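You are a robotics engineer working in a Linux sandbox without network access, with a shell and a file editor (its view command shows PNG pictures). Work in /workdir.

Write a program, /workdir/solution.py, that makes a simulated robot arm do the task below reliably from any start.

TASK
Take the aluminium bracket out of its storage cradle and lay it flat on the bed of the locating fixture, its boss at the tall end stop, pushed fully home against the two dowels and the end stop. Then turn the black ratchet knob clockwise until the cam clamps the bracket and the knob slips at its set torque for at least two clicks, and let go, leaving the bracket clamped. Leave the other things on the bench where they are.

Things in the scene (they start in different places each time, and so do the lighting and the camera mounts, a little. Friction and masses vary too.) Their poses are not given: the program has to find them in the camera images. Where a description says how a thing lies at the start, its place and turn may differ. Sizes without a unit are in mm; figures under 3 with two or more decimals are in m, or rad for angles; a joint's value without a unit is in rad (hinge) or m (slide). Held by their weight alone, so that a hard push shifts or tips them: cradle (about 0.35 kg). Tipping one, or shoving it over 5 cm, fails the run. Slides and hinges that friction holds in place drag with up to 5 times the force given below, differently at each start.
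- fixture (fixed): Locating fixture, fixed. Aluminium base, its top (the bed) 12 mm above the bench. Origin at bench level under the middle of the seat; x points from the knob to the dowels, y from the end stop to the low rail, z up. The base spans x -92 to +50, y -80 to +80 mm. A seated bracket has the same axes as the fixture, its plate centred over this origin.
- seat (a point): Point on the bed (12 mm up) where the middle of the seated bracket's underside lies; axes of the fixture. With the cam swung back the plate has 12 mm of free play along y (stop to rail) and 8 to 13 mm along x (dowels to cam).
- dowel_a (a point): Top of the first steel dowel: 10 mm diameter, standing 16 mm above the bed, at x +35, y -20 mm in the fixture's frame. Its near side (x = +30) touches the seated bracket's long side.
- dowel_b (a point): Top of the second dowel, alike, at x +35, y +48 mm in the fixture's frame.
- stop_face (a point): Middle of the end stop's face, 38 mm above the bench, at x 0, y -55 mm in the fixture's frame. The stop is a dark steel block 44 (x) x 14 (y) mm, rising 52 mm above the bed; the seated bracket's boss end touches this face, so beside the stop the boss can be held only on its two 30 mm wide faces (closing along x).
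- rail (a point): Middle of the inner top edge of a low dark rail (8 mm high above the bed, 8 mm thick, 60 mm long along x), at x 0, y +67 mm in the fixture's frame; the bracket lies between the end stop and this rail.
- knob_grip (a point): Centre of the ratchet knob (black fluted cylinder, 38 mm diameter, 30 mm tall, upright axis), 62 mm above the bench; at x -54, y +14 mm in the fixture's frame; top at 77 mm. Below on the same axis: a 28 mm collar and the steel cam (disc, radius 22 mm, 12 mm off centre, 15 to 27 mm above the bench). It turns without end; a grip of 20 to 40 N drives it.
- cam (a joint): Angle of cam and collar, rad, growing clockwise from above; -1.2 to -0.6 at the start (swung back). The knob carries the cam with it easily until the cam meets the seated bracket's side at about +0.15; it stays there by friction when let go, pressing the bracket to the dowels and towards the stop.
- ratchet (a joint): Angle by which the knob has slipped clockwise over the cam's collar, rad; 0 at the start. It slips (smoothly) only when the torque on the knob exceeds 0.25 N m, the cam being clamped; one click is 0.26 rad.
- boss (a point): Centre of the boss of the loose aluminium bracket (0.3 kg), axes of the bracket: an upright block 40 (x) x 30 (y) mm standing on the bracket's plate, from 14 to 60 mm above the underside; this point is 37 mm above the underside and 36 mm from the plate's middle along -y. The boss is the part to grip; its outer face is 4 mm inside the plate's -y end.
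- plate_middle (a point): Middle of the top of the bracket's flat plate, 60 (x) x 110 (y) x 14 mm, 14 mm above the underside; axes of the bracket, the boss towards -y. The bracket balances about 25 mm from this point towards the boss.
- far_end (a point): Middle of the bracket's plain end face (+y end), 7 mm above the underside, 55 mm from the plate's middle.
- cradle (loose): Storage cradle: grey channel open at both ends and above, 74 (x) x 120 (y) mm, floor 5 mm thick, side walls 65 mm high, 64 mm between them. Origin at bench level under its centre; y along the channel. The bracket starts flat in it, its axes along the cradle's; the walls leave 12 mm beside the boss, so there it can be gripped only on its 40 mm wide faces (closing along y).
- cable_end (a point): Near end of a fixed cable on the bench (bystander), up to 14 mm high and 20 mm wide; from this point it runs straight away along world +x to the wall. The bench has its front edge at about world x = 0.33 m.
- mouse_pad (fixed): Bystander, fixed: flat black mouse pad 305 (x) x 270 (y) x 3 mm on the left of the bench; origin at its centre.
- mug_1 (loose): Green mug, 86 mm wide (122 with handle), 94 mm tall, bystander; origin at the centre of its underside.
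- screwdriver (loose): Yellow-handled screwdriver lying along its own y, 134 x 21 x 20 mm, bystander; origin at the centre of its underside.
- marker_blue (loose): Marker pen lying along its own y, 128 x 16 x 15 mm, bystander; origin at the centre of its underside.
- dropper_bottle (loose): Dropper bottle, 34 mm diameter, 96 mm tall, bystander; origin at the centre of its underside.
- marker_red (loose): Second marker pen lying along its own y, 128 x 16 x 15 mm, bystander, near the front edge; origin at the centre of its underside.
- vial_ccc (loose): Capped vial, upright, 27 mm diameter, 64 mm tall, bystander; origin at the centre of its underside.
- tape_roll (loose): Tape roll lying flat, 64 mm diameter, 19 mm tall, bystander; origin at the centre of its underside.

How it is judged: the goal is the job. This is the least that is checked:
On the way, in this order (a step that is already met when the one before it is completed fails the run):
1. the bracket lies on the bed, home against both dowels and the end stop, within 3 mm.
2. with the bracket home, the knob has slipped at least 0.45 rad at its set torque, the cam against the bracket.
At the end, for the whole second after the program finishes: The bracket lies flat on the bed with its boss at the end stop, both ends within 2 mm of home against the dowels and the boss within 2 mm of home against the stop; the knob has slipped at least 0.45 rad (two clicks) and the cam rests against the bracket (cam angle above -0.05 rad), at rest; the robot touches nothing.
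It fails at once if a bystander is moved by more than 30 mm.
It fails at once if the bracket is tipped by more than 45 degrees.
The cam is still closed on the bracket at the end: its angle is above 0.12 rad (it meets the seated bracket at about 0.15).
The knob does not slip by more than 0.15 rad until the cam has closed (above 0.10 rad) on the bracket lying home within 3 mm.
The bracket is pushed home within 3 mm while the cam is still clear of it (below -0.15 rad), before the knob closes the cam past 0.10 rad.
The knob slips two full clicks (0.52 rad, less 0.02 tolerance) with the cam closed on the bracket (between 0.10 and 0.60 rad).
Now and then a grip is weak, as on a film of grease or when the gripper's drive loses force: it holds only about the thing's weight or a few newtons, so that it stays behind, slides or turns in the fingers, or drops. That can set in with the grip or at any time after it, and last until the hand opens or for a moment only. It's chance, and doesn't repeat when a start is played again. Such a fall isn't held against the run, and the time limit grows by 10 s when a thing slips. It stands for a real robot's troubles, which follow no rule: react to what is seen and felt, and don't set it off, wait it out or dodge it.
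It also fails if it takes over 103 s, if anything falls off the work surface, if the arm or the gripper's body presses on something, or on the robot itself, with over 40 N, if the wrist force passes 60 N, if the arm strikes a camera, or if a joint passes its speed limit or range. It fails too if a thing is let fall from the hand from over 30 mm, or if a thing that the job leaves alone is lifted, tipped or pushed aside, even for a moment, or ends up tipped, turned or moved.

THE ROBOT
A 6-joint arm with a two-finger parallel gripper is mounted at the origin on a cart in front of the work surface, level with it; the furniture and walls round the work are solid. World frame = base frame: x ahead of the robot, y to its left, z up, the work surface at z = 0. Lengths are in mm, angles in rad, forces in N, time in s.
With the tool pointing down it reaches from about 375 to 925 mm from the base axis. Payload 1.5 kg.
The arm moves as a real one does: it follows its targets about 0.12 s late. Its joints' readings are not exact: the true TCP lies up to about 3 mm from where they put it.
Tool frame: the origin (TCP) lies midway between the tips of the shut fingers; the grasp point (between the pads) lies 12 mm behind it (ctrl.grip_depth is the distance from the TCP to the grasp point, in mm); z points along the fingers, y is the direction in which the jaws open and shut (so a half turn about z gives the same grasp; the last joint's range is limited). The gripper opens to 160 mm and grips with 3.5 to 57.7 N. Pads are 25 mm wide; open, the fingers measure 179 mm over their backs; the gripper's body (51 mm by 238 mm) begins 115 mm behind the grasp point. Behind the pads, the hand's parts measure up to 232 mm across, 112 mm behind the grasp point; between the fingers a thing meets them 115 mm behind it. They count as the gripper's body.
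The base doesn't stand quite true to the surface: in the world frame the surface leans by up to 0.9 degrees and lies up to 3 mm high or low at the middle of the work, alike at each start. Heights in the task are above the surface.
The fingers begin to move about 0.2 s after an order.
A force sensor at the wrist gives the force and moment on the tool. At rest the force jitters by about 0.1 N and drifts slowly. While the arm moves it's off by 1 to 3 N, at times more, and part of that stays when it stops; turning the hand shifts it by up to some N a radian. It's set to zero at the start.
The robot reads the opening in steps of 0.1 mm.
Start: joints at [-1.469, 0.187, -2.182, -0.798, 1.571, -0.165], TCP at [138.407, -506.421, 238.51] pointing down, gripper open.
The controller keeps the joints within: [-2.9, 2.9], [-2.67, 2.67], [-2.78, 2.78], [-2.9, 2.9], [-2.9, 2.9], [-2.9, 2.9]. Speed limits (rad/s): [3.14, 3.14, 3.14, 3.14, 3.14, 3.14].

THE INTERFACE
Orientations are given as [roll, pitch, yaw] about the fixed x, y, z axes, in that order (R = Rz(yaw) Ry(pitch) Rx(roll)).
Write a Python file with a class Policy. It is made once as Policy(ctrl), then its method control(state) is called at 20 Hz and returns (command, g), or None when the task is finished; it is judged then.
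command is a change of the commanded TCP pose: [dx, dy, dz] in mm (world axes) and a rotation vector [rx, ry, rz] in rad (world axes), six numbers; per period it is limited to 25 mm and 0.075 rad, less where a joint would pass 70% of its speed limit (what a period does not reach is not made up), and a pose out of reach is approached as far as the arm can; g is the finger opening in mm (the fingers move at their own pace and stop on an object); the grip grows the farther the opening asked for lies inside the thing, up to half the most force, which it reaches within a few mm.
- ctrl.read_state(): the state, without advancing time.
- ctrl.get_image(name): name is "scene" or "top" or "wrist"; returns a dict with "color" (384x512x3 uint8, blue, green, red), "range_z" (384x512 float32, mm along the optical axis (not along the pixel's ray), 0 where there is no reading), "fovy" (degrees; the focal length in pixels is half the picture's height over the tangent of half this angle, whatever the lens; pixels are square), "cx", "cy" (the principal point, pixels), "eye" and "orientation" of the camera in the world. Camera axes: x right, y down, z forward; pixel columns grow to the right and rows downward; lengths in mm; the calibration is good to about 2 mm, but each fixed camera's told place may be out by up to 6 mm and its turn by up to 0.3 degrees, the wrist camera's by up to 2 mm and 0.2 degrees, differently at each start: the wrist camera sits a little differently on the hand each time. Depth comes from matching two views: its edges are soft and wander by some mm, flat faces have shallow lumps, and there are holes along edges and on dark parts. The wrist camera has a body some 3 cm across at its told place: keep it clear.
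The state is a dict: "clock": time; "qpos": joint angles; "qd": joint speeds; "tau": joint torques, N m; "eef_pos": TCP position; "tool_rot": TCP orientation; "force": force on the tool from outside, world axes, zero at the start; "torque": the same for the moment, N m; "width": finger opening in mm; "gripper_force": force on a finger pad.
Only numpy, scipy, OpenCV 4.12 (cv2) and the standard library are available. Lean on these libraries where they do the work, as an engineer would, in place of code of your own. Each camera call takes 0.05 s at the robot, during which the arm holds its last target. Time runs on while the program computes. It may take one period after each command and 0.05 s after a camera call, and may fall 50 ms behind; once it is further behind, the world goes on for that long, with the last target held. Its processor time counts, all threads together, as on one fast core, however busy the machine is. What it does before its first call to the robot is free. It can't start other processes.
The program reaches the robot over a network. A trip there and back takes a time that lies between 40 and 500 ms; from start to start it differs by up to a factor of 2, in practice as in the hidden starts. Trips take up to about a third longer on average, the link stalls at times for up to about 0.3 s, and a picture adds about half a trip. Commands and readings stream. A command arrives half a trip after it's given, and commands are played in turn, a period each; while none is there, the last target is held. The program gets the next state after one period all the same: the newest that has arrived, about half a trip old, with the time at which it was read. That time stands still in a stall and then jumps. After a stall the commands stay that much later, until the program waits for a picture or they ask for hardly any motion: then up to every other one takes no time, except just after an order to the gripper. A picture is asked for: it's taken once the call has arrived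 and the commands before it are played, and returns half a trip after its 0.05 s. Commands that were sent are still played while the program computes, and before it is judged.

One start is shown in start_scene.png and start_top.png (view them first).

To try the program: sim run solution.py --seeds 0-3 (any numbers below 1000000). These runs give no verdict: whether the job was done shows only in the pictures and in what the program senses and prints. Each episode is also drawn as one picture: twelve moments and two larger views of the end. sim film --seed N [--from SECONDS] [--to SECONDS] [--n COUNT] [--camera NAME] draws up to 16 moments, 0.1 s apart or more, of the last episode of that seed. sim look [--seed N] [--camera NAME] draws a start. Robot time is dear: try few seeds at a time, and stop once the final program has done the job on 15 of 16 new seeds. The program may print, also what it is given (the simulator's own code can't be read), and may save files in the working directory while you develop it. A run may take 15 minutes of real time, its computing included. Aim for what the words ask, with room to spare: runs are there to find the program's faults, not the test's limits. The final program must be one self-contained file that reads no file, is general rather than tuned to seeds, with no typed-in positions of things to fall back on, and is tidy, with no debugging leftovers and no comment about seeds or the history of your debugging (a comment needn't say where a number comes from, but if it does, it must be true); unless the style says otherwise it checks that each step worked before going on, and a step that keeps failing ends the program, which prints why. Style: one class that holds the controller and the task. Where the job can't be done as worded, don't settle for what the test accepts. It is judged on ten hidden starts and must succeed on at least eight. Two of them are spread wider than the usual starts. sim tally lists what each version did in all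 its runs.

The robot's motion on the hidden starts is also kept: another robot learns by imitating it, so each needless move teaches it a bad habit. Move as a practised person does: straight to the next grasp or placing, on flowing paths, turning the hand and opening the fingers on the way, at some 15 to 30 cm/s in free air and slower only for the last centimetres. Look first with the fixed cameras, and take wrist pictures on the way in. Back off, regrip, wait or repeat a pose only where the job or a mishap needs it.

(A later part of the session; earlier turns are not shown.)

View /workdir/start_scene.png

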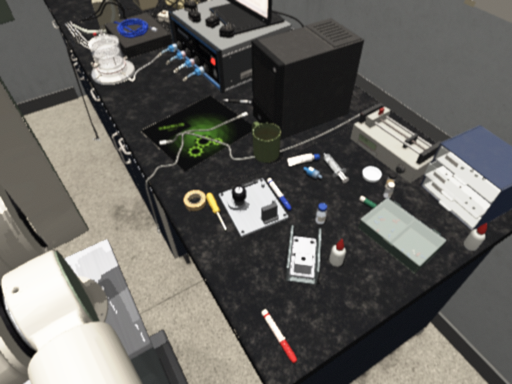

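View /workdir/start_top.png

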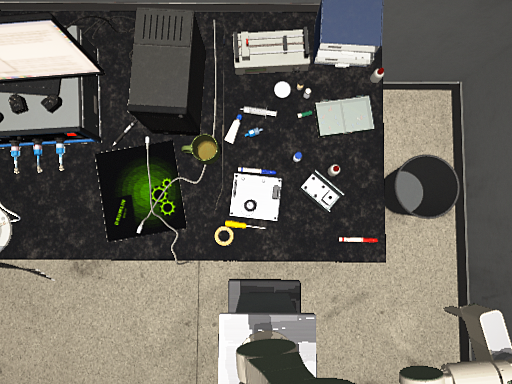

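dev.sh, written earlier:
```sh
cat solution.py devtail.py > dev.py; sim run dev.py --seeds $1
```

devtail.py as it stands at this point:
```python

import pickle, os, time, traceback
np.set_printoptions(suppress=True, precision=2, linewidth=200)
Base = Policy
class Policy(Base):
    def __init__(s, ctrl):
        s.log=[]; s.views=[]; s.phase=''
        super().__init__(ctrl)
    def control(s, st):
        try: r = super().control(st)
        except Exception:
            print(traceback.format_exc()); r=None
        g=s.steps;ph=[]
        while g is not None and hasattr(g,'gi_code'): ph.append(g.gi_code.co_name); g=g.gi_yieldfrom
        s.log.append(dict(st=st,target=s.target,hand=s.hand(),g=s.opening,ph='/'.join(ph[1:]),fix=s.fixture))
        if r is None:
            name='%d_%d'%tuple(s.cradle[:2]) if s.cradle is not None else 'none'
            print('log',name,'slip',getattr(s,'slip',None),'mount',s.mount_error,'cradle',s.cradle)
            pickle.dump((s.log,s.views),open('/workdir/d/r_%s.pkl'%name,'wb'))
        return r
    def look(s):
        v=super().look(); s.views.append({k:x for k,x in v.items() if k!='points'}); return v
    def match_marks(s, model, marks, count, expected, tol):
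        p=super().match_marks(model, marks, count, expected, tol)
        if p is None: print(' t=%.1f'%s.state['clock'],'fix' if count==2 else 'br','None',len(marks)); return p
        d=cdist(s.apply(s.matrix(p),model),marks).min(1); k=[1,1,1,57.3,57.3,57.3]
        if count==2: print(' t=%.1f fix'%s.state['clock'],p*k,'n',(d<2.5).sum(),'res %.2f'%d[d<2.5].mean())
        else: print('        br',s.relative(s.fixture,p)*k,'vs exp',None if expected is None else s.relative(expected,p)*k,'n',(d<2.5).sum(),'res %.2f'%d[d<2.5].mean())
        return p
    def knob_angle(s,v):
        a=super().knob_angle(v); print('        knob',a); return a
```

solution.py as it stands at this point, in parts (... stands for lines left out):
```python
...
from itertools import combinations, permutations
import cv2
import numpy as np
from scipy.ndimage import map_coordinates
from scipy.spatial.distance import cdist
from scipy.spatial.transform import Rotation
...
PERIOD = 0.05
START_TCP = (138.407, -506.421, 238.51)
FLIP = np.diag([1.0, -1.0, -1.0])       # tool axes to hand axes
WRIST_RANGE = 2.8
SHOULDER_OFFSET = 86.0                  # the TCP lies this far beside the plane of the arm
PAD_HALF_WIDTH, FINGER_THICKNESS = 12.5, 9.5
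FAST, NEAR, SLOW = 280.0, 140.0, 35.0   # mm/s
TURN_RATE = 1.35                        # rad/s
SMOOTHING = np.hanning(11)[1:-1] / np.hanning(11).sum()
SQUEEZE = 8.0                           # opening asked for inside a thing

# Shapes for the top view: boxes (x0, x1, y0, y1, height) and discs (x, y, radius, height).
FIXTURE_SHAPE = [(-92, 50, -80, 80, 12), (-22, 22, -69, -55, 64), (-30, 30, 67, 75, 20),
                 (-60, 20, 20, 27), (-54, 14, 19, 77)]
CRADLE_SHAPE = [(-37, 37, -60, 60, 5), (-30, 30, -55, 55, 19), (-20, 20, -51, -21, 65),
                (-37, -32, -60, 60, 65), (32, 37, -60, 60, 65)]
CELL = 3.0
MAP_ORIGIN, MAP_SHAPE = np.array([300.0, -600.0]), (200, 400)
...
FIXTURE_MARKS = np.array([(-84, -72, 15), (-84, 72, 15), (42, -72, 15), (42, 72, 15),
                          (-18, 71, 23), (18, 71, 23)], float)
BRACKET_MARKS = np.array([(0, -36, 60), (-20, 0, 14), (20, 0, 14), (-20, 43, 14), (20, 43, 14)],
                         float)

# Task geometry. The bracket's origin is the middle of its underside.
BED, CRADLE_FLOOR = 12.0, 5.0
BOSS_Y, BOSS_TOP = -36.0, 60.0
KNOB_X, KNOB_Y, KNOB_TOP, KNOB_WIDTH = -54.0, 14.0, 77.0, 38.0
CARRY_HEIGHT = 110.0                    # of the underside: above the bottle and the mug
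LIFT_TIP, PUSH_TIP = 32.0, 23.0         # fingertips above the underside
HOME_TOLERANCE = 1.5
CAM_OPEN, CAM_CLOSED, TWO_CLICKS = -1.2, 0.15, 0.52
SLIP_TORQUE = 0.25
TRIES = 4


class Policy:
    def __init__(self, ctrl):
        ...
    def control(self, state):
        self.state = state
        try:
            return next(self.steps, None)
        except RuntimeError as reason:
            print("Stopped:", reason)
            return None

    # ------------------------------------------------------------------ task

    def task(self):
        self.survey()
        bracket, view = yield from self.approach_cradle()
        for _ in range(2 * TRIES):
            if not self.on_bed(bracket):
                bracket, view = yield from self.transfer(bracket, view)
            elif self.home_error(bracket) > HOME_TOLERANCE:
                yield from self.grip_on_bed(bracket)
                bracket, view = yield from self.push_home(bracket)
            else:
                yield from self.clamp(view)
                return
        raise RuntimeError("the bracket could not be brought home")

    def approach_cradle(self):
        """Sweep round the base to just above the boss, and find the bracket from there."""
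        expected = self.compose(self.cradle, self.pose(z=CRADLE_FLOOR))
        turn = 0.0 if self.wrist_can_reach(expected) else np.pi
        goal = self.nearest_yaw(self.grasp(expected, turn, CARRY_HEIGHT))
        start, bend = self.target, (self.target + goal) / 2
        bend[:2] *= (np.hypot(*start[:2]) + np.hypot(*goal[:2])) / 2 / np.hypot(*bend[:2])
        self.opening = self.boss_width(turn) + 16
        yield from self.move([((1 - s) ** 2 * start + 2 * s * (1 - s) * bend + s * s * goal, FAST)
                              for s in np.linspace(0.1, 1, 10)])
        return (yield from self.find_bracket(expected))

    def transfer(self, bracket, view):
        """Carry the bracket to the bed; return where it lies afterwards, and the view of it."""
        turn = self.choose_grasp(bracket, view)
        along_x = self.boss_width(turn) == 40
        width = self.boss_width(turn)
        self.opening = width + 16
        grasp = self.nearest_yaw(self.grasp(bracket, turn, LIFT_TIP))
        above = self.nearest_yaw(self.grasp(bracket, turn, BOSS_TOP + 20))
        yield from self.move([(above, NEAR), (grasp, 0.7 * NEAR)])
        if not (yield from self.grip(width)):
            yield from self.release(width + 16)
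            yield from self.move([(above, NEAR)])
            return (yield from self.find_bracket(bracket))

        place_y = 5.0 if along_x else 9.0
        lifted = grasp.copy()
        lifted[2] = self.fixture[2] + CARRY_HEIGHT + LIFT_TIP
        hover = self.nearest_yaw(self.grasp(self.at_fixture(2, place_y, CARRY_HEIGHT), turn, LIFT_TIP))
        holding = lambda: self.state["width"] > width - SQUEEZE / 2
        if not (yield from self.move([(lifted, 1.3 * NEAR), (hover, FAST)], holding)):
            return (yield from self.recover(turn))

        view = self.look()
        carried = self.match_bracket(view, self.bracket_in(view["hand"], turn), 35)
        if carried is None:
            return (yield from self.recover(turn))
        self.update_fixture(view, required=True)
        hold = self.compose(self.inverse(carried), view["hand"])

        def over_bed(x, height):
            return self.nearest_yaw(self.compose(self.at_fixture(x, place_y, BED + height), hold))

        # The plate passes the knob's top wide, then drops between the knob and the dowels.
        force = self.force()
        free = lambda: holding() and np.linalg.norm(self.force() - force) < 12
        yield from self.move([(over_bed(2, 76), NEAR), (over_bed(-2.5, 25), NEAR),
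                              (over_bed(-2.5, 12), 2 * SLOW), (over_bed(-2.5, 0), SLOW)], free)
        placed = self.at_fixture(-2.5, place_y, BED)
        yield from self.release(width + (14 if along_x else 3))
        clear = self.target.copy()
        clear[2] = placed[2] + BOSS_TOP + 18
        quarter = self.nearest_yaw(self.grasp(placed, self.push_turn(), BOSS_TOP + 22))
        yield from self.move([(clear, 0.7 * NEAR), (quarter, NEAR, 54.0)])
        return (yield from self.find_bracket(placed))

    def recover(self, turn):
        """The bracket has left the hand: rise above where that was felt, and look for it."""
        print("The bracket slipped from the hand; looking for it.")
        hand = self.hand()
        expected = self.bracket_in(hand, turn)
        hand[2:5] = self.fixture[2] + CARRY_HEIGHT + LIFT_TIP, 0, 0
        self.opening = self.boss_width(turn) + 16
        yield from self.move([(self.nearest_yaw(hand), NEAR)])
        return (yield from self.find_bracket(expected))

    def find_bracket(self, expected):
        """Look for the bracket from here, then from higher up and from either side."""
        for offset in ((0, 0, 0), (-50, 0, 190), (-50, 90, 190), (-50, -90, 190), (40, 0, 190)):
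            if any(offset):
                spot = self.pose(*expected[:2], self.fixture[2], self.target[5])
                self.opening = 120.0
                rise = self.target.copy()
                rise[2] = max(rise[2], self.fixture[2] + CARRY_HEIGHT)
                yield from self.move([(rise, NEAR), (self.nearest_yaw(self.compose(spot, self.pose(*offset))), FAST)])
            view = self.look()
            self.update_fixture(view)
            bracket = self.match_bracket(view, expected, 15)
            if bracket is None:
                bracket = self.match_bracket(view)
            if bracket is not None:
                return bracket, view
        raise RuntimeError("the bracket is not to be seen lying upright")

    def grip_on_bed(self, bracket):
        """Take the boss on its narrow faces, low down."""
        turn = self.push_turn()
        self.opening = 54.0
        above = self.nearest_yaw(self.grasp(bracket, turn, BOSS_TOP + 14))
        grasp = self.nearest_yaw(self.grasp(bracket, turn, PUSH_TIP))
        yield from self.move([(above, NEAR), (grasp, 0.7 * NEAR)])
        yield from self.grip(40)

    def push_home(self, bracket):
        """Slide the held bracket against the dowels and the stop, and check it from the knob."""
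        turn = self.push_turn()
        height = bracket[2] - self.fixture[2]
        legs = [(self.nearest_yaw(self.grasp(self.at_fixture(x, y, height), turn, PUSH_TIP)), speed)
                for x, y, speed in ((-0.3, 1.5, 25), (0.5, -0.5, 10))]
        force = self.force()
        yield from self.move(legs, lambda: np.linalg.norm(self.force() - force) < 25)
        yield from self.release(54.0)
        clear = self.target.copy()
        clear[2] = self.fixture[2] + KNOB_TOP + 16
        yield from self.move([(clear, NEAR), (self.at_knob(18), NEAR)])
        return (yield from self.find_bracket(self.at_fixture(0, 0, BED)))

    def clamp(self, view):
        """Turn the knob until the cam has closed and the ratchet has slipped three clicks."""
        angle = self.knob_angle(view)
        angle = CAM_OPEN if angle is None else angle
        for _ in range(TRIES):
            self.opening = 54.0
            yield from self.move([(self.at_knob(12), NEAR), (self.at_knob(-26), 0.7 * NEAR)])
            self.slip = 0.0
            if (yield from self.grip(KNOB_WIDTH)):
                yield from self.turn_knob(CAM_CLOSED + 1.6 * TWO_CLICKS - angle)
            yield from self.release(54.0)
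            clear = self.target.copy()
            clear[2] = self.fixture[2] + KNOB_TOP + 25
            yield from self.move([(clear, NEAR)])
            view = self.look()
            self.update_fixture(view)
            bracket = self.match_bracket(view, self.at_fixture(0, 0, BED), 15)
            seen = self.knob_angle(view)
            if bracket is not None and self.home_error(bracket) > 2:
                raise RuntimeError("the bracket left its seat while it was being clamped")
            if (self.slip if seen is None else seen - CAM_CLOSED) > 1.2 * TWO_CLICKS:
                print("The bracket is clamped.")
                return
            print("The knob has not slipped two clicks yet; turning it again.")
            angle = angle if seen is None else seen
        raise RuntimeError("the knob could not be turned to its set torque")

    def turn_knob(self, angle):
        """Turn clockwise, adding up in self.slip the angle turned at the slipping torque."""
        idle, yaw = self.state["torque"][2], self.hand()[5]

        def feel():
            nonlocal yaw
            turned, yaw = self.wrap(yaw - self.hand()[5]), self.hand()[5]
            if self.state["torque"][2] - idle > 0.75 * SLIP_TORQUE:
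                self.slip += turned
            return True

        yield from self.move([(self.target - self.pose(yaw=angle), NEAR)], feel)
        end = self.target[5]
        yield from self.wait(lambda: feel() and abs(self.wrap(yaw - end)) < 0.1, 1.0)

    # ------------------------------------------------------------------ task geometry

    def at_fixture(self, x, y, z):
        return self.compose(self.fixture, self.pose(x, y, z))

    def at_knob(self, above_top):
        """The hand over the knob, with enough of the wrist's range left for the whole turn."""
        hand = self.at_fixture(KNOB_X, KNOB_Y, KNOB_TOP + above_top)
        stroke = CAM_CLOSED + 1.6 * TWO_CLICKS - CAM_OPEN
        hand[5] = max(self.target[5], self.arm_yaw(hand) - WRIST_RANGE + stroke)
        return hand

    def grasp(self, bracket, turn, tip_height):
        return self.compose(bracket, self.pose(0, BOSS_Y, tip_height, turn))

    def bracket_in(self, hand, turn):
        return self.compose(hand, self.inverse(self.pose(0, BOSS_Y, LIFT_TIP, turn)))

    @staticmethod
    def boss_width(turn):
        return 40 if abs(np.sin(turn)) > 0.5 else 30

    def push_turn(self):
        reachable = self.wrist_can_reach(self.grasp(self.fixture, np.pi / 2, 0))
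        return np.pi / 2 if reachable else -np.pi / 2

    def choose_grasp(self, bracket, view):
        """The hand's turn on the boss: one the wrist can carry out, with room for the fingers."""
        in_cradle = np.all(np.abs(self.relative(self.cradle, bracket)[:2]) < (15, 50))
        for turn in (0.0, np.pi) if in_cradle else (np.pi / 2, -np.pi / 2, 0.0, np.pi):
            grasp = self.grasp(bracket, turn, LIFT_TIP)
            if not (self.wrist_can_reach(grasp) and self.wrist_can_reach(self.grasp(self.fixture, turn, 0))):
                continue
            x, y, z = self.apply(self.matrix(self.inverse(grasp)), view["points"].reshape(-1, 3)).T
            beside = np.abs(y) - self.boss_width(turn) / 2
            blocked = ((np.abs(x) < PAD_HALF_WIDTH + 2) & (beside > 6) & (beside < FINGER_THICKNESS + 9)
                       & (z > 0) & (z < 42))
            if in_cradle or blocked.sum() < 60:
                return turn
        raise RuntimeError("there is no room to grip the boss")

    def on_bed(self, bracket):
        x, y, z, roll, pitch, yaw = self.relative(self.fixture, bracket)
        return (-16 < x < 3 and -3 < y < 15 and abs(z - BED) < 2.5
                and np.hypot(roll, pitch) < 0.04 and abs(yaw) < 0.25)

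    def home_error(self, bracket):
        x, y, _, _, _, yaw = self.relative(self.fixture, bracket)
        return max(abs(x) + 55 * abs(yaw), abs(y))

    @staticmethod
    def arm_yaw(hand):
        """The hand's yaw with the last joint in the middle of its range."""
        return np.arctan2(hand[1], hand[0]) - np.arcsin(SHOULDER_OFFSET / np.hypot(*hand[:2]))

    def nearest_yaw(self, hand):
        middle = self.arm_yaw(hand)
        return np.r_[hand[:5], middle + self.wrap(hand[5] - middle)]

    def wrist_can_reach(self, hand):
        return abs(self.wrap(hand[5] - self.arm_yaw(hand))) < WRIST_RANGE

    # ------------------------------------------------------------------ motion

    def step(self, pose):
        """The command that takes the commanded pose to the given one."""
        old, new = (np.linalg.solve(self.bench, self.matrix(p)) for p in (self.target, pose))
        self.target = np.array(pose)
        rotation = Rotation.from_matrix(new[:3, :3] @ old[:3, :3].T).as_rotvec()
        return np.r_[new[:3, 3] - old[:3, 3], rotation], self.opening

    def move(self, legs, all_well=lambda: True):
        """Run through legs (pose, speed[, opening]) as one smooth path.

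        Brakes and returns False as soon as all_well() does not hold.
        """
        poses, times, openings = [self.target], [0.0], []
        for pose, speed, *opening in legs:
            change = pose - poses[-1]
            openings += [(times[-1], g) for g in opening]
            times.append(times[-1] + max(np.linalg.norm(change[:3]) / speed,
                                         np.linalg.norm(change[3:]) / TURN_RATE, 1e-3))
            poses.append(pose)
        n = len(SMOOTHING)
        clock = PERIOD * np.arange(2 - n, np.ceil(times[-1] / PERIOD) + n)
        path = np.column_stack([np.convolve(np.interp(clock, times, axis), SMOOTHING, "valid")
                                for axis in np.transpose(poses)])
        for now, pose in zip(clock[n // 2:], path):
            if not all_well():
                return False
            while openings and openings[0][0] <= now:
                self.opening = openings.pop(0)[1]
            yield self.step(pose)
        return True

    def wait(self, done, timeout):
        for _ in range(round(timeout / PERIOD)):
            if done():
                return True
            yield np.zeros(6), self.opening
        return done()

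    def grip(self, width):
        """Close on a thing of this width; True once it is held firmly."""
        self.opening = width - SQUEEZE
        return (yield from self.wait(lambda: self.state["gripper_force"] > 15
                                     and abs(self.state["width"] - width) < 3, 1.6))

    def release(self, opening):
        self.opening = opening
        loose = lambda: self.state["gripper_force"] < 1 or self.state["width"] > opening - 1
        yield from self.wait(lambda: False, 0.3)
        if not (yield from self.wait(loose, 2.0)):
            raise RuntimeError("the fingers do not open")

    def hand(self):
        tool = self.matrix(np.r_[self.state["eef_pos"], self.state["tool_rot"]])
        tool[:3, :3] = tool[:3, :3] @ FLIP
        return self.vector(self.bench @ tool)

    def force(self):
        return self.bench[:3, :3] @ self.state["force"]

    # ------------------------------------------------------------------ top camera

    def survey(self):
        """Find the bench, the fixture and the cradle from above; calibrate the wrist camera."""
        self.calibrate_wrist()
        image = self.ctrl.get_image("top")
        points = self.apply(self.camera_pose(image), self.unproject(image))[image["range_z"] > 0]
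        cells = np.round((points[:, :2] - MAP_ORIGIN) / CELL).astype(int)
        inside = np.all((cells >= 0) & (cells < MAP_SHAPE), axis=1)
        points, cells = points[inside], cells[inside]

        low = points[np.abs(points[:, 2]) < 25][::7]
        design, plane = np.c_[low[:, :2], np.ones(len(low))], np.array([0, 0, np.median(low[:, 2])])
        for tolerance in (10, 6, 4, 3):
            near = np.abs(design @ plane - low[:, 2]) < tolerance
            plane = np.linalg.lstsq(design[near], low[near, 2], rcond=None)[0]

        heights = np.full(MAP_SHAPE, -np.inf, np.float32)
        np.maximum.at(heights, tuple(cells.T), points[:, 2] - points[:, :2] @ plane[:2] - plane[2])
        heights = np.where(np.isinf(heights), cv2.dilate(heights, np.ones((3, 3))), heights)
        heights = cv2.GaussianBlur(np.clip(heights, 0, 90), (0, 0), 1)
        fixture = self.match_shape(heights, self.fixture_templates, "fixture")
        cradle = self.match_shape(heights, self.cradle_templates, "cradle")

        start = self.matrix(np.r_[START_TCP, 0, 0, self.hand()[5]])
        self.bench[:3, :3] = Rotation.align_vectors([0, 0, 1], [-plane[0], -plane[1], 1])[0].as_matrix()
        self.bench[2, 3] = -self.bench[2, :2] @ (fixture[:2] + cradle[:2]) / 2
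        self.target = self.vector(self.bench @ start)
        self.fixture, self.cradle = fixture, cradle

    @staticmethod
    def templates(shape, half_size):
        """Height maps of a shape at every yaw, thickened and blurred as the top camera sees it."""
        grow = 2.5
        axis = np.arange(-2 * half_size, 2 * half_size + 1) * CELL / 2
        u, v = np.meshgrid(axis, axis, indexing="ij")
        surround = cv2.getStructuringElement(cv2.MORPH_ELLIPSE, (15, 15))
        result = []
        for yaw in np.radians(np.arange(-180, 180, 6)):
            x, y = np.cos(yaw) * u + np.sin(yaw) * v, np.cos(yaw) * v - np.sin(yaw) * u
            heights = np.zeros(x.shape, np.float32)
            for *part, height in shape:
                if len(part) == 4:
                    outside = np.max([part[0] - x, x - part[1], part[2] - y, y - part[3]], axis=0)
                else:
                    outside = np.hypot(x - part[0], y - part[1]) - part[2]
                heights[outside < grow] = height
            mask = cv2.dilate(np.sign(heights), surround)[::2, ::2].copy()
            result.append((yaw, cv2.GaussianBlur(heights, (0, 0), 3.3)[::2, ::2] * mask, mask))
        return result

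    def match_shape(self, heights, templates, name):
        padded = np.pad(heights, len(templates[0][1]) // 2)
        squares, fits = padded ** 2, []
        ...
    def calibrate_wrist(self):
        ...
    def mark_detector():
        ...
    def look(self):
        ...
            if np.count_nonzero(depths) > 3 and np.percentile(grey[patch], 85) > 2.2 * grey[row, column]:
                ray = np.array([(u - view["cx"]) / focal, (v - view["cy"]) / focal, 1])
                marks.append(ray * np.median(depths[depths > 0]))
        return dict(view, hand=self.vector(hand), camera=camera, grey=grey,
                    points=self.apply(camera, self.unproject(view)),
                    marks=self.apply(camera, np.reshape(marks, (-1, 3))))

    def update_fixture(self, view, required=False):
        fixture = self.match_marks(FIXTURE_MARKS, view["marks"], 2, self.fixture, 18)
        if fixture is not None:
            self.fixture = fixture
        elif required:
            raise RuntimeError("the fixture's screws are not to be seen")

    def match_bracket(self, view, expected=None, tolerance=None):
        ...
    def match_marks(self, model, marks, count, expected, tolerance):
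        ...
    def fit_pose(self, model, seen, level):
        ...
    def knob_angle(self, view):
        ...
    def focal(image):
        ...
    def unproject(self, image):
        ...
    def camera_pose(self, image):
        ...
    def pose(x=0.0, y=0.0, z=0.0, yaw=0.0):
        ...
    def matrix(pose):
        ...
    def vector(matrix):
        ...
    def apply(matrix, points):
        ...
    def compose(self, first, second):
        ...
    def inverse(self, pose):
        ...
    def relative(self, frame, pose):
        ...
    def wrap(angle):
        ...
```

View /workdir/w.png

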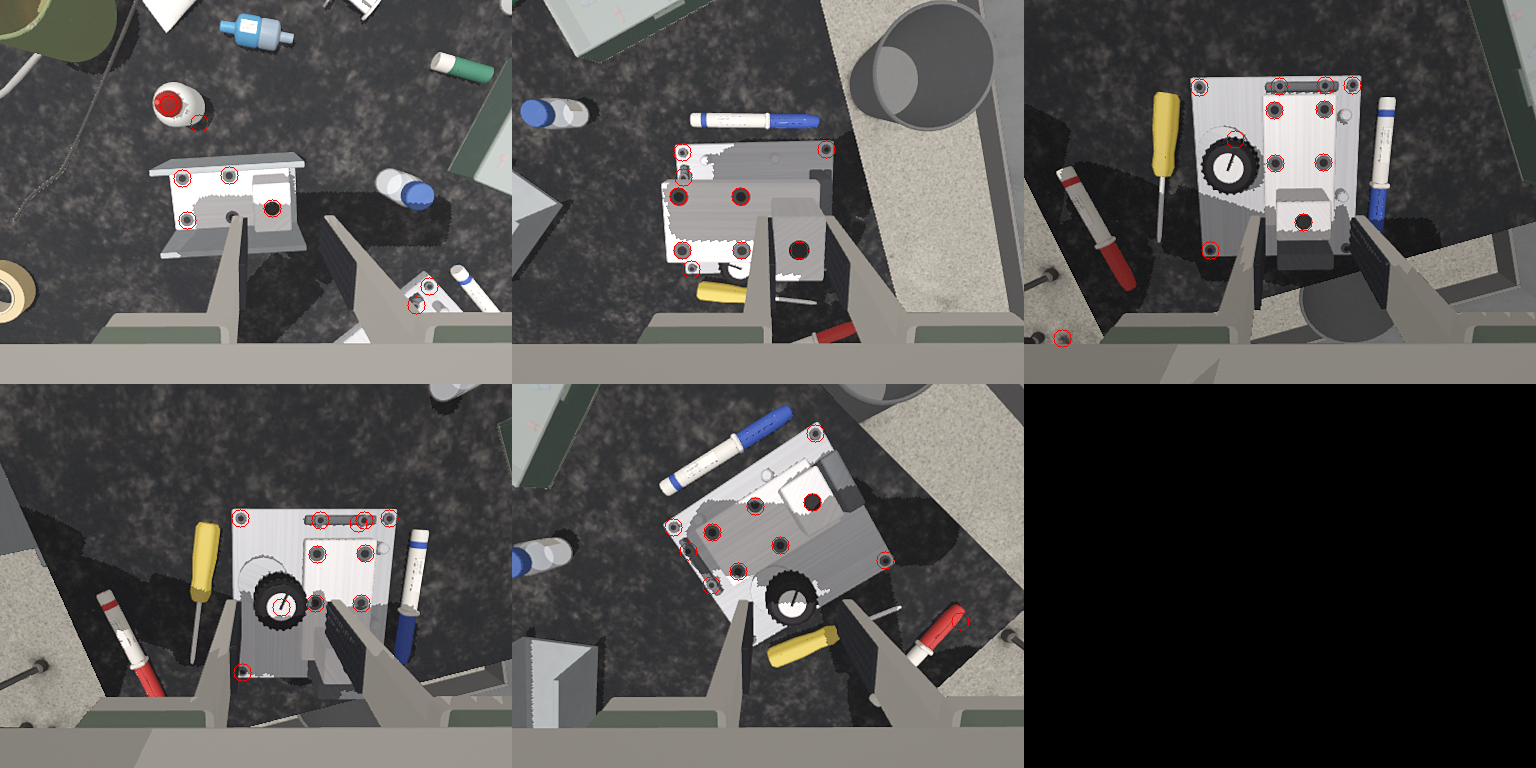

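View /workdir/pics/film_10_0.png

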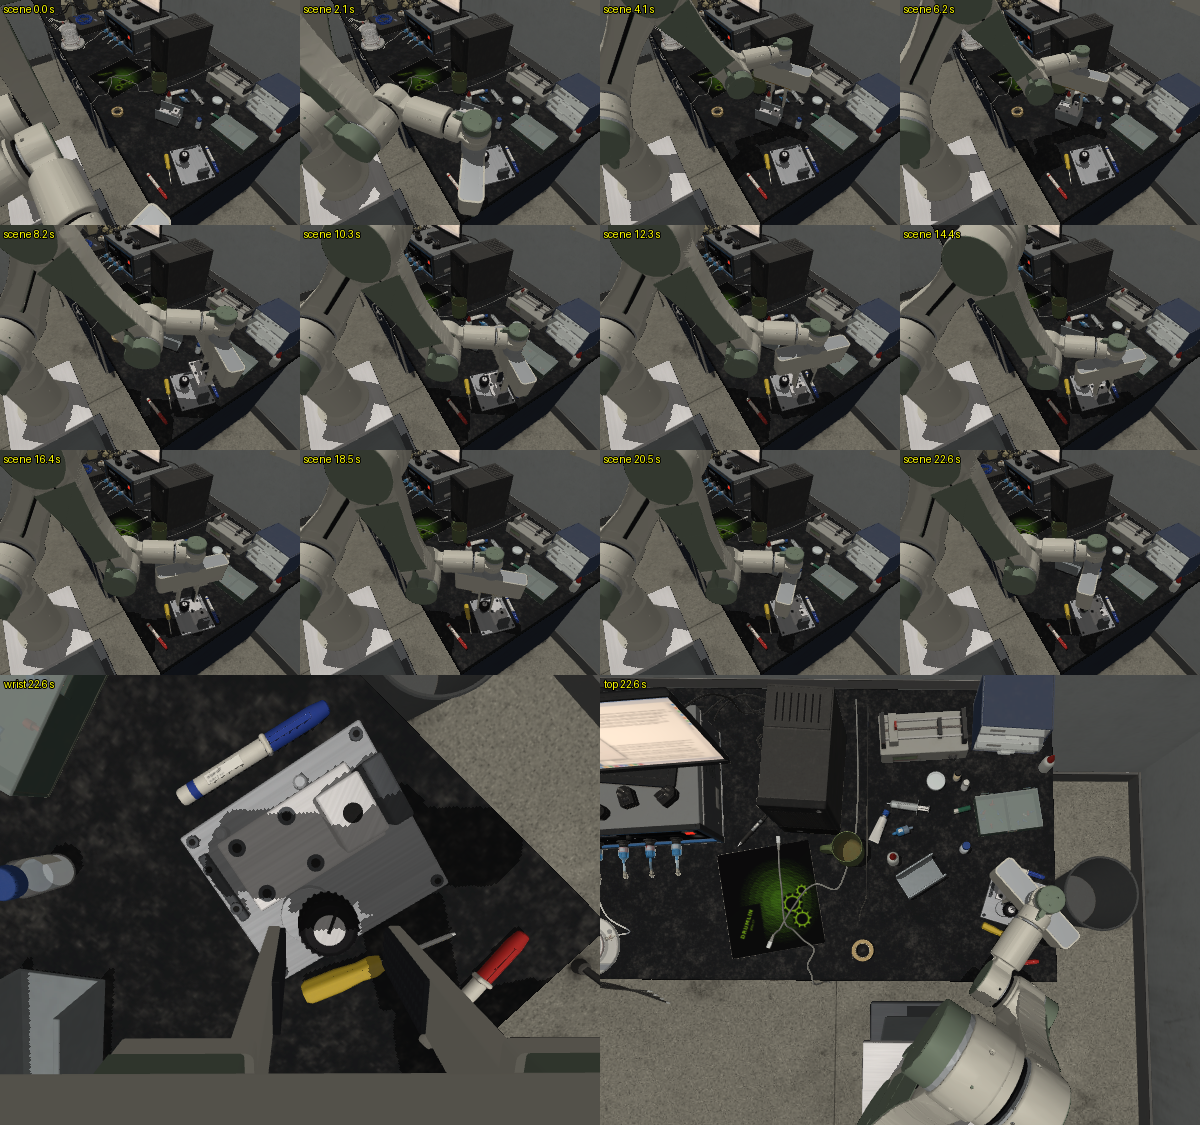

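```bash
cd /workdir; cat > p1.py <<'E'
import re
s=open('solution.py').read()
a=s.index('    # ------------------------------------------------------------------ task\n')
b=s.index('    # ------------------------------------------------------------------ task geometry')
s=s[:a]+'''    # ------------------------------------------------------------------ task

    def task(self):
        self.survey()
        bracket, view = yield from self.approach_cradle()
        for _ in range(2 * TRIES):
            if not self.on_bed(bracket):
                bracket, view = yield from self.transfer(bracket, view)
            elif self.home_error(bracket) > HOME_TOLERANCE:
                bracket, view = yield from self.push_home(bracket)
            else:
                yield from self.clamp(view)
                return
        raise RuntimeError("the bracket could not be brought home")

    def approach_cradle(self):
        """Sweep round the base to a point above the boss, and find the bracket from there."""
        expected = self.compose(self.cradle, self.pose(z=CRADLE_FLOOR))
        turn = 0.0 if self.wrist_can_reach(expected) else np.pi
        start, goal = self.target, self.grasp(expected, turn, CARRY_HEIGHT)
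        bend = (start + goal) / 2
        bend[:2] *= (np.hypot(*start[:2]) + np.hypot(*goal[:2])) / 2 / np.hypot(*bend[:2])
        self.opening = self.boss_width(turn) + GAPE
        yield from self.move([((1 - s) ** 2 * start + 2 * s * (1 - s) * bend + s * s * goal, FAST)
                              for s in np.linspace(0.1, 1, 10)])
        return (yield from self.find_bracket(expected))

    def transfer(self, bracket, view):
        """Carry the bracket to the bed; return where it lies afterwards, and the view of it."""
        turn = self.choose_grasp(bracket, view)
        if not (yield from self.take_boss(bracket, turn)):
            return (yield from self.find_bracket(bracket))

        width = self.boss_width(turn)
        # A finger on the boss's outer face needs room beside the stop, and has little to open in.
        place_y, gape = (9.0, 3.0) if width == BOSS_DEPTH else (5.0, GAPE)
        hover = self.grasp(self.at_fixture(2, place_y, CARRY_HEIGHT), turn, GRIP_TIP)
        legs = [(self.raised(self.target[2] + 4), SLOW), (self.raised(hover[2]), 1.3 * NEAR), (hover, FAST)]
        placed = self.at_fixture(PLACE_X, place_y, BED)
        if not ((yield from self.move(legs, self.holding)) and (yield from self.set_down(turn, place_y))):
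            return (yield from self.recover(turn))

        yield from self.release(width + gape)
        quarter = self.grasp(placed, self.push_turn(), BOSS_TOP + 20)
        yield from self.move([(self.raised(quarter[2] - 2), NEAR), (quarter, NEAR, BOSS_WIDTH + GAPE)])
        return (yield from self.find_bracket(placed))

    def set_down(self, turn, place_y):
        """Lower the bracket onto the bed, aiming by one picture of both; False if it is lost."""
        hover = self.target
        for _ in range(TRIES):
            view = self.look()
            carried = self.match_bracket(view, self.bracket_in(view["hand"], turn), 45)
            if carried is None or not self.holding():
                return False
            if not self.update_fixture(view):
                raise RuntimeError("the fixture's screws are not to be seen")
            hold = self.relative(carried, view["hand"])
            # The plate passes wide of the knob's top, then sinks between the knob and the dowels.
            legs = [(self.unwound(self.compose(self.at_fixture(x, place_y, BED + height), hold)), speed)
                    for x, height, speed in ((2, 76, NEAR), (PLACE_X, 32, 0.8 * NEAR),
                                             (PLACE_X, 12, 2 * SLOW), (PLACE_X, 0, SLOW))]
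            unloaded = self.force()
            free = lambda: np.linalg.norm(self.force() - unloaded) < BLOCKED_FORCE
            arrived = yield from self.move(legs, lambda: self.holding() and free())
            if not self.holding():
                return False
            if arrived or self.hand()[2] - legs[-1][0][2] < 4:
                return True
            print("The bracket met something on the way down; aiming again.")
            if not (yield from self.move([(self.raised(hover[2]), NEAR)], self.holding)):
                return False
        raise RuntimeError("the bracket does not go down onto the bed")

    def recover(self, turn):
        """The bracket has left the hand: return above where that was felt, and look for it."""
        print("The bracket slipped from the hand; looking for it.")
        hand = self.hand()
        above = self.unwound(self.pose(*hand[:2], self.fixture[2] + CARRY_HEIGHT + GRIP_TIP, hand[5]))
        yield from self.move([(self.raised(above[2]), NEAR), (above, FAST, self.boss_width(turn) + GAPE)])
        return (yield from self.find_bracket(self.bracket_in(hand, turn)))

    def find_bracket(self, expected):
        """Look for the bracket from here and, failing that, from higher up on several sides."""
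        for offset in (None, (-40, 0), (-40, 90), (-40, -90), (50, 0)):
            if offset:
                spot = self.compose(self.pose(*expected[:2], self.fixture[2] + 180, self.target[5]),
                                    self.pose(*offset))
                rise = self.raised(max(self.target[2], self.fixture[2] + CARRY_HEIGHT))
                yield from self.move([(rise, NEAR), (self.unwound(spot), FAST, 120.0)])
            view = self.look()
            self.update_fixture(view)
            bracket = self.match_bracket(view, expected, 18)
            if bracket is None:
                bracket = self.match_bracket(view)
            if bracket is not None:
                return bracket, view
        raise RuntimeError("the bracket is not to be seen lying upright")

    def take_boss(self, bracket, turn):
        """Grip the boss low down; if that fails, rise clear of it again and return False."""
        width = self.boss_width(turn)
        above, grasp = (self.grasp(bracket, turn, height) for height in (BOSS_TOP + 16, GRIP_TIP))
        legs = [(above, NEAR), (grasp, 0.8 * NEAR)]
        if np.hypot(*(above - self.target)[:2]) > 25 or abs(above[5] - self.target[5]) > 0.3:
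            over = above.copy()
            over[2] = max(over[2], self.fixture[2] + CARRY_HEIGHT)
            legs.insert(0, (over, FAST))
        self.opening = width + GAPE
        yield from self.move(legs)
        if (yield from self.grip(width)):
            return True
        yield from self.move([(above, NEAR)])
        return False

    def push_home(self, bracket):
        """Slide the bracket against the dowels and the stop, then check it from above the knob."""
        turn = self.push_turn()
        if not (yield from self.take_boss(bracket, turn)):
            return (yield from self.find_bracket(bracket))
        height = self.hand()[2] - GRIP_TIP - self.fixture[2] + 0.3
        # The path ends a little beyond home, which the give of the arm turns into a light press.
        legs = [(self.grasp(self.at_fixture(x, y, height), turn, GRIP_TIP), speed)
                for x, y, speed in ((0, 1, 25), (0.6, -1.3, 12))]
        unloaded = self.force()
        yield from self.move(legs, lambda: np.linalg.norm(self.force() - unloaded) < 2 * BLOCKED_FORCE)
        yield from self.release(BOSS_WIDTH + GAPE)
        over_knob = self.at_knob(18)
        yield from self.move([(self.raised(over_knob[2] - 2), NEAR), (over_knob, NEAR)])
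        return (yield from self.find_bracket(self.at_fixture(0, 0, BED)))

    def clamp(self, view):
        """Turn the knob until the cam has closed and the ratchet has slipped about three clicks."""
        seen = self.knob_angle(view)
        angle = CAM_OPEN if seen is None else seen
        for _ in range(TRIES):
            self.opening = KNOB_WIDTH + GAPE
            yield from self.move([(self.at_knob(14), NEAR), (self.at_knob(-26), 0.8 * NEAR)])
            felt = 0.0
            if (yield from self.grip(KNOB_WIDTH)):
                felt = yield from self.turn_knob(angle)
                yield from self.release(KNOB_WIDTH + GAPE)
            yield from self.move([(self.raised(self.fixture[2] + KNOB_TOP + 25), NEAR)])
            view = self.look()
            self.update_fixture(view)
            bracket = self.match_bracket(view, self.at_fixture(0, 0, BED), 18)
            if bracket is not None and self.home_error(bracket) > 2:
                raise RuntimeError("the bracket left its seat while it was being clamped")
            seen = self.knob_angle(view)
            if (felt if seen is None else seen - CAM_CLOSED) > 2.5 * CLICK:
                print("The bracket is clamped.")
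                return
            print("The knob has not slipped far enough; turning it again.")
            angle = angle if seen is None else seen
        raise RuntimeError("the knob could not be turned through its clicks")

    def turn_knob(self, angle):
        """Turn the knob on from this angle; return the slip felt after the cam should have closed."""
        idle, closed_yaw = self.state["torque"][2], self.target[5] - (CAM_CLOSED - angle)
        end = self.target - self.pose(yaw=KNOB_GOAL - angle)
        readings = []

        def feel():
            readings.append((self.wrap(self.hand()[5] - closed_yaw), self.state["torque"][2] - idle))
            return True

        yield from self.move([(end, NEAR)], feel)
        yield from self.wait(lambda: feel() and abs(self.wrap(self.hand()[5] - end[5])) < 0.15, 1.0)
        yaws, torques = np.transpose(readings)
        return -np.diff(yaws)[(yaws[1:] < 0) & (torques[1:] > 0.8 * SLIP_TORQUE)].sum()

'''+s[b:]
def rep(a,b):
    global s
    assert a in s,a
    s=s.replace(a,b)
rep('LIFT_TIP, PUSH_TIP = 32.0, 23.0         # fingertips above the underside','GRIP_TIP = 23.0                         # fingertips above the underside\nPLACE_X = -2.5                          # midway between the dowels and the knob')
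s=s.replace('LIFT_TIP','GRIP_TIP')
rep('BOSS_Y, BOSS_TOP = -36.0, 60.0','BOSS_Y, BOSS_TOP, BOSS_WIDTH, BOSS_DEPTH = -36.0, 60.0, 40.0, 30.0')
rep('CAM_OPEN, CAM_CLOSED, TWO_CLICKS = -1.2, 0.15, 0.52','CAM_OPEN, CAM_CLOSED, CLICK = -1.2, 0.15, 0.26\nKNOB_GOAL = CAM_CLOSED + 3.6 * CLICK')
rep('stroke = CAM_CLOSED + 1.6 * TWO_CLICKS - CAM_OPEN\n        hand[5] = max(self.target[5], self.arm_yaw(hand) - WRIST_RANGE + stroke)','hand[5] = max(self.target[5], self.arm_yaw(hand) - WRIST_RANGE + KNOB_GOAL - CAM_OPEN)')
rep('SQUEEZE = 8.0                           # opening asked for inside a thing','SQUEEZE, GAPE = 8.0, 15.0               # opening short of a thing\'s width, and beyond it\nFIRM_GRIP, BLOCKED_FORCE = 15.0, 12.0')
rep('return self.compose(bracket, self.pose(0, BOSS_Y, tip_height, turn))','return self.unwound(self.compose(bracket, self.pose(0, BOSS_Y, tip_height, turn)))')
rep('return 40 if abs(np.sin(turn)) > 0.5 else 30','return BOSS_WIDTH if abs(np.sin(turn)) > 0.5 else BOSS_DEPTH')
rep('''    def nearest_yaw(self, hand):
''','''    def unwound(self, hand):
        """The same pose, its yaw counted as the last joint will reach it."""
''')
rep('''    def grasp(self''','''    def raised(self, z):
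        return np.r_[self.target[:2], z, self.target[3:]]

    def grasp(self''')
rep('Brakes and returns False','Stops and returns False')
a=s.index('    def grip(self');b=s.index('    def release(self')
s=s[:a]+'''    def grip(self, width):
        """Close on a thing of this width, afresh if the grip is weak; left open if it fails."""
        on_thing = lambda: abs(self.state["width"] - width) < 3
        for _ in range(2):
            self.opening = width - SQUEEZE
            if (yield from self.wait(lambda: on_thing() and self.state["gripper_force"] > FIRM_GRIP, 1.5)):
                return True
            weak = on_thing()
            print("The grip is weak." if weak else "The fingers did not close on the thing.")
            yield from self.release(width + GAPE)
            if not weak:
                break
        return False

    def holding(self):
        """False once the fingers have closed on nothing."""
        return self.state["width"] > self.opening + SQUEEZE / 2

'''+s[b:]
rep('''    def update_fixture(self, view, required=False):''','''    def update_fixture(self, view):''')
rep('''        elif required:
            raise RuntimeError("the fixture's screws are not to be seen")
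''','''        return fixture is not None
''')
open('solution.py','w').write(s)
d=open('devtail.py').read()
d=d.replace("'slip',getattr(s,'slip',None),","")
d+='''    def turn_knob(s,a):
        n=len(s.log); r=yield from super().turn_knob(a)
        T=np.array([l['st']['torque'][2] for l in s.log[n:]]); print('        felt %.2f'%r,'torque',np.percentile(T,[35,90])); return r
'''
open('devtail.py','w').write(d)
E
python3 p1.py; sh dev.sh 1-6
```

```text
seed 1: ran (24.82 s, 0.33 s of it while the program computed)
  peaks (forces smoothed over 0.04 s; joint_speed as a share of its limit): {'wrist_N': 5.8, 'joint_speed': 0.43}
  printed:
     t=3.3 fix [507.43   0.18  -0.09   0.     0.    15.99] n 3 res 0.70
            br [  54.37 -176.97    5.84    0.      0.    -28.8 ] vs exp [-0.76  0.89  0.75  0.    0.   -0.81] n 3 res 0.38
            br [  2.71   7.95 111.2    0.     0.    -0.76] vs exp [-0.27  0.5  -0.11 -0.    0.08 -0.39] n 3 res 0.12
     t=7.0 fix [507.94   0.23   0.     0.     0.    15.82] n 4 res 0.59
     t=11.3 fix [507.73  -0.34   0.24   0.     0.    15.86] n 3 res 0.36
            br [-2.02  8.81 12.09  0.    0.   -0.1 ] vs exp [ 0.65 -0.76  0.42  0.    0.   -0.23] n 3 res 0.15
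     t=15.6 fix [507.63  -0.06   0.32   0.     0.    15.95] n 3 res 0.42
     t=15.6 br None 5
     t=15.6 br None 5
     t=16.8 fix [507.89  -0.63  -0.89   0.     0.    15.79] n 5 res 0.47
     t=16.8 br None 8
     t=16.8 br None 8
     t=17.9 fix [507.99   0.5   -0.12   0.     0.    15.92] n 5 res 0.66
            br [-0.16  0.01 12.43  0.    0.   -0.01] vs exp [0.32 0.74 0.07 0.   0.   0.06] n 3 res 0.12
            knob -0.7330382858376185
            felt 0.85 torque [0.13 0.4 ]
     t=23.2 fix [508.24   0.52   0.12   0.     0.    15.9 ] n 4 res 0.42
     t=23.2 br None 6
            knob 1.0995574287564276
    The bracket is clamped.
    log 609_-156 mount [-0.53  0.42  0.  ] cradle [ 609.   -156.      0.      0.      0.     -0.21]
seed 2: ran (23.0 s, 0.33 s of it while the program computed)
  peaks (forces smoothed over 0.04 s; joint_speed as a share of its limit): {'wrist_N': 6.83, 'joint_speed': 0.43}
  printed:
     t=3.7 fix [ 562.17 -274.48    0.43    0.      0.    -14.27] n 2 res 0.16
            br [-52.95 303.12   4.39   0.     0.   -30.29] vs exp [-5.13 -6.7  -0.18  0.    0.    3.43] n 4 res 0.42
            br [ -0.32  11.85 105.18   0.     0.    -0.41] vs exp [-0.52  0.27 -4.96  0.02 -0.07 -0.04] n 5 res 0.33
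     t=7.9 fix [ 562.16 -274.22    0.36    0.      0.    -13.67] n 4 res 0.28
     t=12.1 fix [ 561.76 -274.08    0.72    0.      0.    -13.7 ] n 5 res 0.12
            br [-1.79  8.31 12.31  0.    0.   -0.05] vs exp [ 0.13 -0.41  0.6   0.    0.    0.52] n 5 res 0.17
     t=16.5 fix [ 561.84 -274.04    0.88    0.      0.    -13.69] n 5 res 0.36
            br [-0.02  0.38 12.39  0.    0.    0.09] vs exp [0.06 0.44 0.55 0.   0.   0.09] n 4 res 0.18
            knob -0.7853981633974483
            felt 0.78 torque [0.09 0.67]
     t=21.3 fix [ 562.14 -273.97    0.6     0.      0.    -13.73] n 5 res 0.22
            br [-0.07  0.1  12.52  0.    0.   -0.16] vs exp [-0.07  0.1   0.52  0.    0.   -0.16] n 5 res 0.36
            knob 0.9948376736367672
    The bracket is clamped.
    log 594_33 mount [-1.12 -1.22  0.  ] cradle [594.    33.     0.     0.     0.    -0.84]
seed 3: ran (21.48 s, 0.31 s of it while the program computed)
  peaks (forces smoothed over 0.04 s; joint_speed as a share of its limit): {'wrist_N': 8.76, 'joint_speed': 0.44}
  printed:
     t=2.8 fix None 6
            br [ -49.92 -217.81    5.95    0.      0.    -42.44] vs exp [-8.24  6.29  0.95  0.    0.   -0.44] n 4 res 0.33
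            br [  0.2    8.8  110.04   0.     0.    -0.18] vs exp [-0.39  0.41 -0.27 -0.07 -0.02  0.26] n 4 res 0.26
     t=6.6 fix [571.84 -30.21   0.98   0.     0.     2.88] n 3 res 0.63
     t=10.7 fix [571.85 -30.62   1.33   0.     0.     3.19] n 5 res 0.34
            br [-2.41  8.8  12.    0.    0.   -0.43] vs exp [-1.55  8.03  1.33  0.    0.    2.76] n 5 res 0.61
     t=15.2 fix [571.91 -30.47   1.14   0.     0.     3.21] n 5 res 0.34
            br [ 0.16 -0.02 12.3   0.    0.   -0.14] vs exp [ 0.23  0.13  0.11  0.    0.   -0.12] n 4 res 0.16
            knob -0.7330382858376185
            felt 0.71 torque [0.13 1.02]
     t=19.9 fix [572.74 -29.82   1.08   0.     0.     3.29] n 5 res 0.48
            br [ 0.12 -0.23 12.36  0.    0.   -0.22] vs exp [ 0.12 -0.23  0.36  0.    0.   -0.22] n 5 res 0.19
            knob 0.9424777960769379
    The bracket is clamped.
    log 525_-267 mount [ 0.36 -1.    0.  ] cradle [ 525.   -267.      0.      0.      0.     -0.73]
seed 4: ran (21.79 s, 0.32 s of it while the program computed)
  peaks (forces smoothed over 0.04 s; joint_speed as a share of its limit): {'wrist_N': 5.62, 'joint_speed': 0.44}
  printed:
     t=3.3 fix [ 521.02 -246.29   -1.67    0.      0.    -13.85] n 4 res 1.08
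            br [ 54.07 171.2    5.33   0.     0.    -0.81] vs exp [ 3.39  7.39 -1.34  0.    0.    3.34] n 5 res 0.15
            br [  1.17  11.   109.88   0.     0.     0.09] vs exp [-0.8   0.56 -0.37  0.03 -0.06  0.27] n 5 res 0.41
     t=7.0 fix [ 519.74 -245.58   -1.65    0.      0.    -13.9 ] n 3 res 0.19
     t=11.4 fix [ 519.27 -245.87   -1.78    0.      0.    -13.96] n 3 res 0.51
            br [-1.87  8.74 12.53  0.    0.   -0.21] vs exp [-1.15 -0.26  0.42  0.    0.   -0.31] n 4 res 0.05
     t=15.7 fix [ 519.51 -245.69   -1.36    0.      0.    -13.94] n 5 res 0.21
            br [-0.13  0.08 12.24  0.    0.    0.03] vs exp [0.06 0.31 0.66 0.   0.   0.04] n 4 res 0.13
            knob -0.6806784082777888
            felt 0.81 torque [0.13 1.02]
     t=20.2 fix [ 520.23 -245.39   -1.48    0.      0.    -13.89] n 5 res 0.32
            br [ 0.03 -0.03 12.53  0.    0.   -0.13] vs exp [ 0.03 -0.03  0.53  0.    0.   -0.13] n 5 res 0.18
            knob 0.9948376736367672
    The bracket is clamped.
    log 609_-99 mount [ 0.77 -1.01  0.  ] cradle [609.   -99.     0.     0.     0.    -0.31]
seed 5: ran (21.03 s, 0.33 s of it while the program computed)
  peaks (forces smoothed over 0.04 s; joint_speed as a share of its limit): {'wrist_N': 6.09, 'joint_speed': 0.44}
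  printed:
     t=2.9 fix None 8
            br [ -22.35 -211.2     4.75    0.      0.    -54.93] vs exp [-0.14  4.35 -0.25  0.    0.   -0.93] n 5 res 0.21
            br [  0.77   9.26 110.94   0.     0.    -0.53] vs exp [-0.43  0.47 -0.4  -0.06  0.07  0.1 ] n 5 res 0.11
     t=6.6 fix [626.88 -81.63  -1.17   0.     0.    -7.06] n 4 res 0.44
     t=10.8 fix [626.45 -81.75  -0.62   0.     0.    -7.06] n 5 res 0.27
            br [-1.83  9.01 12.12  0.    0.   -0.14] vs exp [ 0.06  2.22 -0.5   0.    0.   -1.2 ] n 5 res 0.25
     t=15.2 fix [626.51 -81.69  -0.83   0.     0.    -7.04] n 5 res 0.31
            br [-0.03  0.09 12.22  0.    0.    0.04] vs exp [0.02 0.15 0.02 0.   0.   0.06] n 4 res 0.18
            knob -0.5759586531581289
            felt 0.80 torque [0.14 1.05]
     t=19.5 fix [627.25 -81.65  -0.84   0.     0.    -7.08] n 6 res 0.24
            br [-0.06 -0.02 12.29  0.    0.   -0.04] vs exp [-0.06 -0.02  0.29  0.    0.   -0.04] n 5 res 0.15
            knob 1.0471975511965974
    The bracket is clamped.
    log 579_-294 mount [ 1.56 -1.41  0.  ] cradle [ 579.   -294.      0.      0.      0.     -1.05]
seed 6: ran (22.99 s, 0.32 s of it while the program computed)
  peaks (forces smoothed over 0.04 s; joint_speed as a share of its limit): {'wrist_N': 7.37, 'joint_speed': 0.43}
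  printed:
     t=3.5 fix None 8
            br [-130.1   329.47    7.02    0.      0.     13.53] vs exp [-1.39  5.44  2.02  0.    0.    1.52] n 5 res 0.51
            br [ -1.74  13.72 108.59   0.     0.     0.23] vs exp [-0.11  0.55  0.   -0.08 -0.23  0.12] n 5 res 0.25
     t=7.9 fix [ 554.87 -273.26    0.62    0.      0.     -3.92] n 4 res 0.52
     t=12.1 fix [ 554.38 -273.75    0.7     0.      0.     -3.88] n 5 res 0.28
            br [-1.99  8.81 12.29  0.    0.   -0.11] vs exp [-0.98  4.89  0.99  0.    0.    2.  ] n 5 res 0.11
     t=16.7 fix [ 554.62 -273.6     0.96    0.      0.     -3.84] n 5 res 0.35
            br [-0.1  -0.03 12.    0.    0.   -0.23] vs exp [ 0.13  0.13  0.26  0.    0.   -0.18] n 4 res 0.18
            knob -0.5235987755982991
            felt 0.71 torque [0.04 0.23]
     t=21.2 fix [ 555.39 -272.94    0.83    0.      0.     -3.87] n 6 res 0.42
            br [ 0.01 -0.13 12.25  0.    0.   -0.06] vs exp [ 0.01 -0.13  0.25  0.    0.   -0.06] n 5 res 0.11
            knob 1.0471975511965974
    The bracket is clamped.
    log 462_57 mount [ 0.18 -1.61  0.  ] cradle [462.   57.    0.    0.    0.    0.1]
seed 1 drawn, picture: /workdir/pics/film_16_1.png
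seed 2 drawn, picture: /workdir/pics/film_16_2.png
seed 3 drawn, picture: /workdir/pics/film_16_3.png
seed 4 drawn, picture: /workdir/pics/film_16_4.png
seed 5 drawn, picture: /workdir/pics/film_16_5.png
seed 6 drawn, picture: /workdir/pics/film_16_6.png
6 run
```

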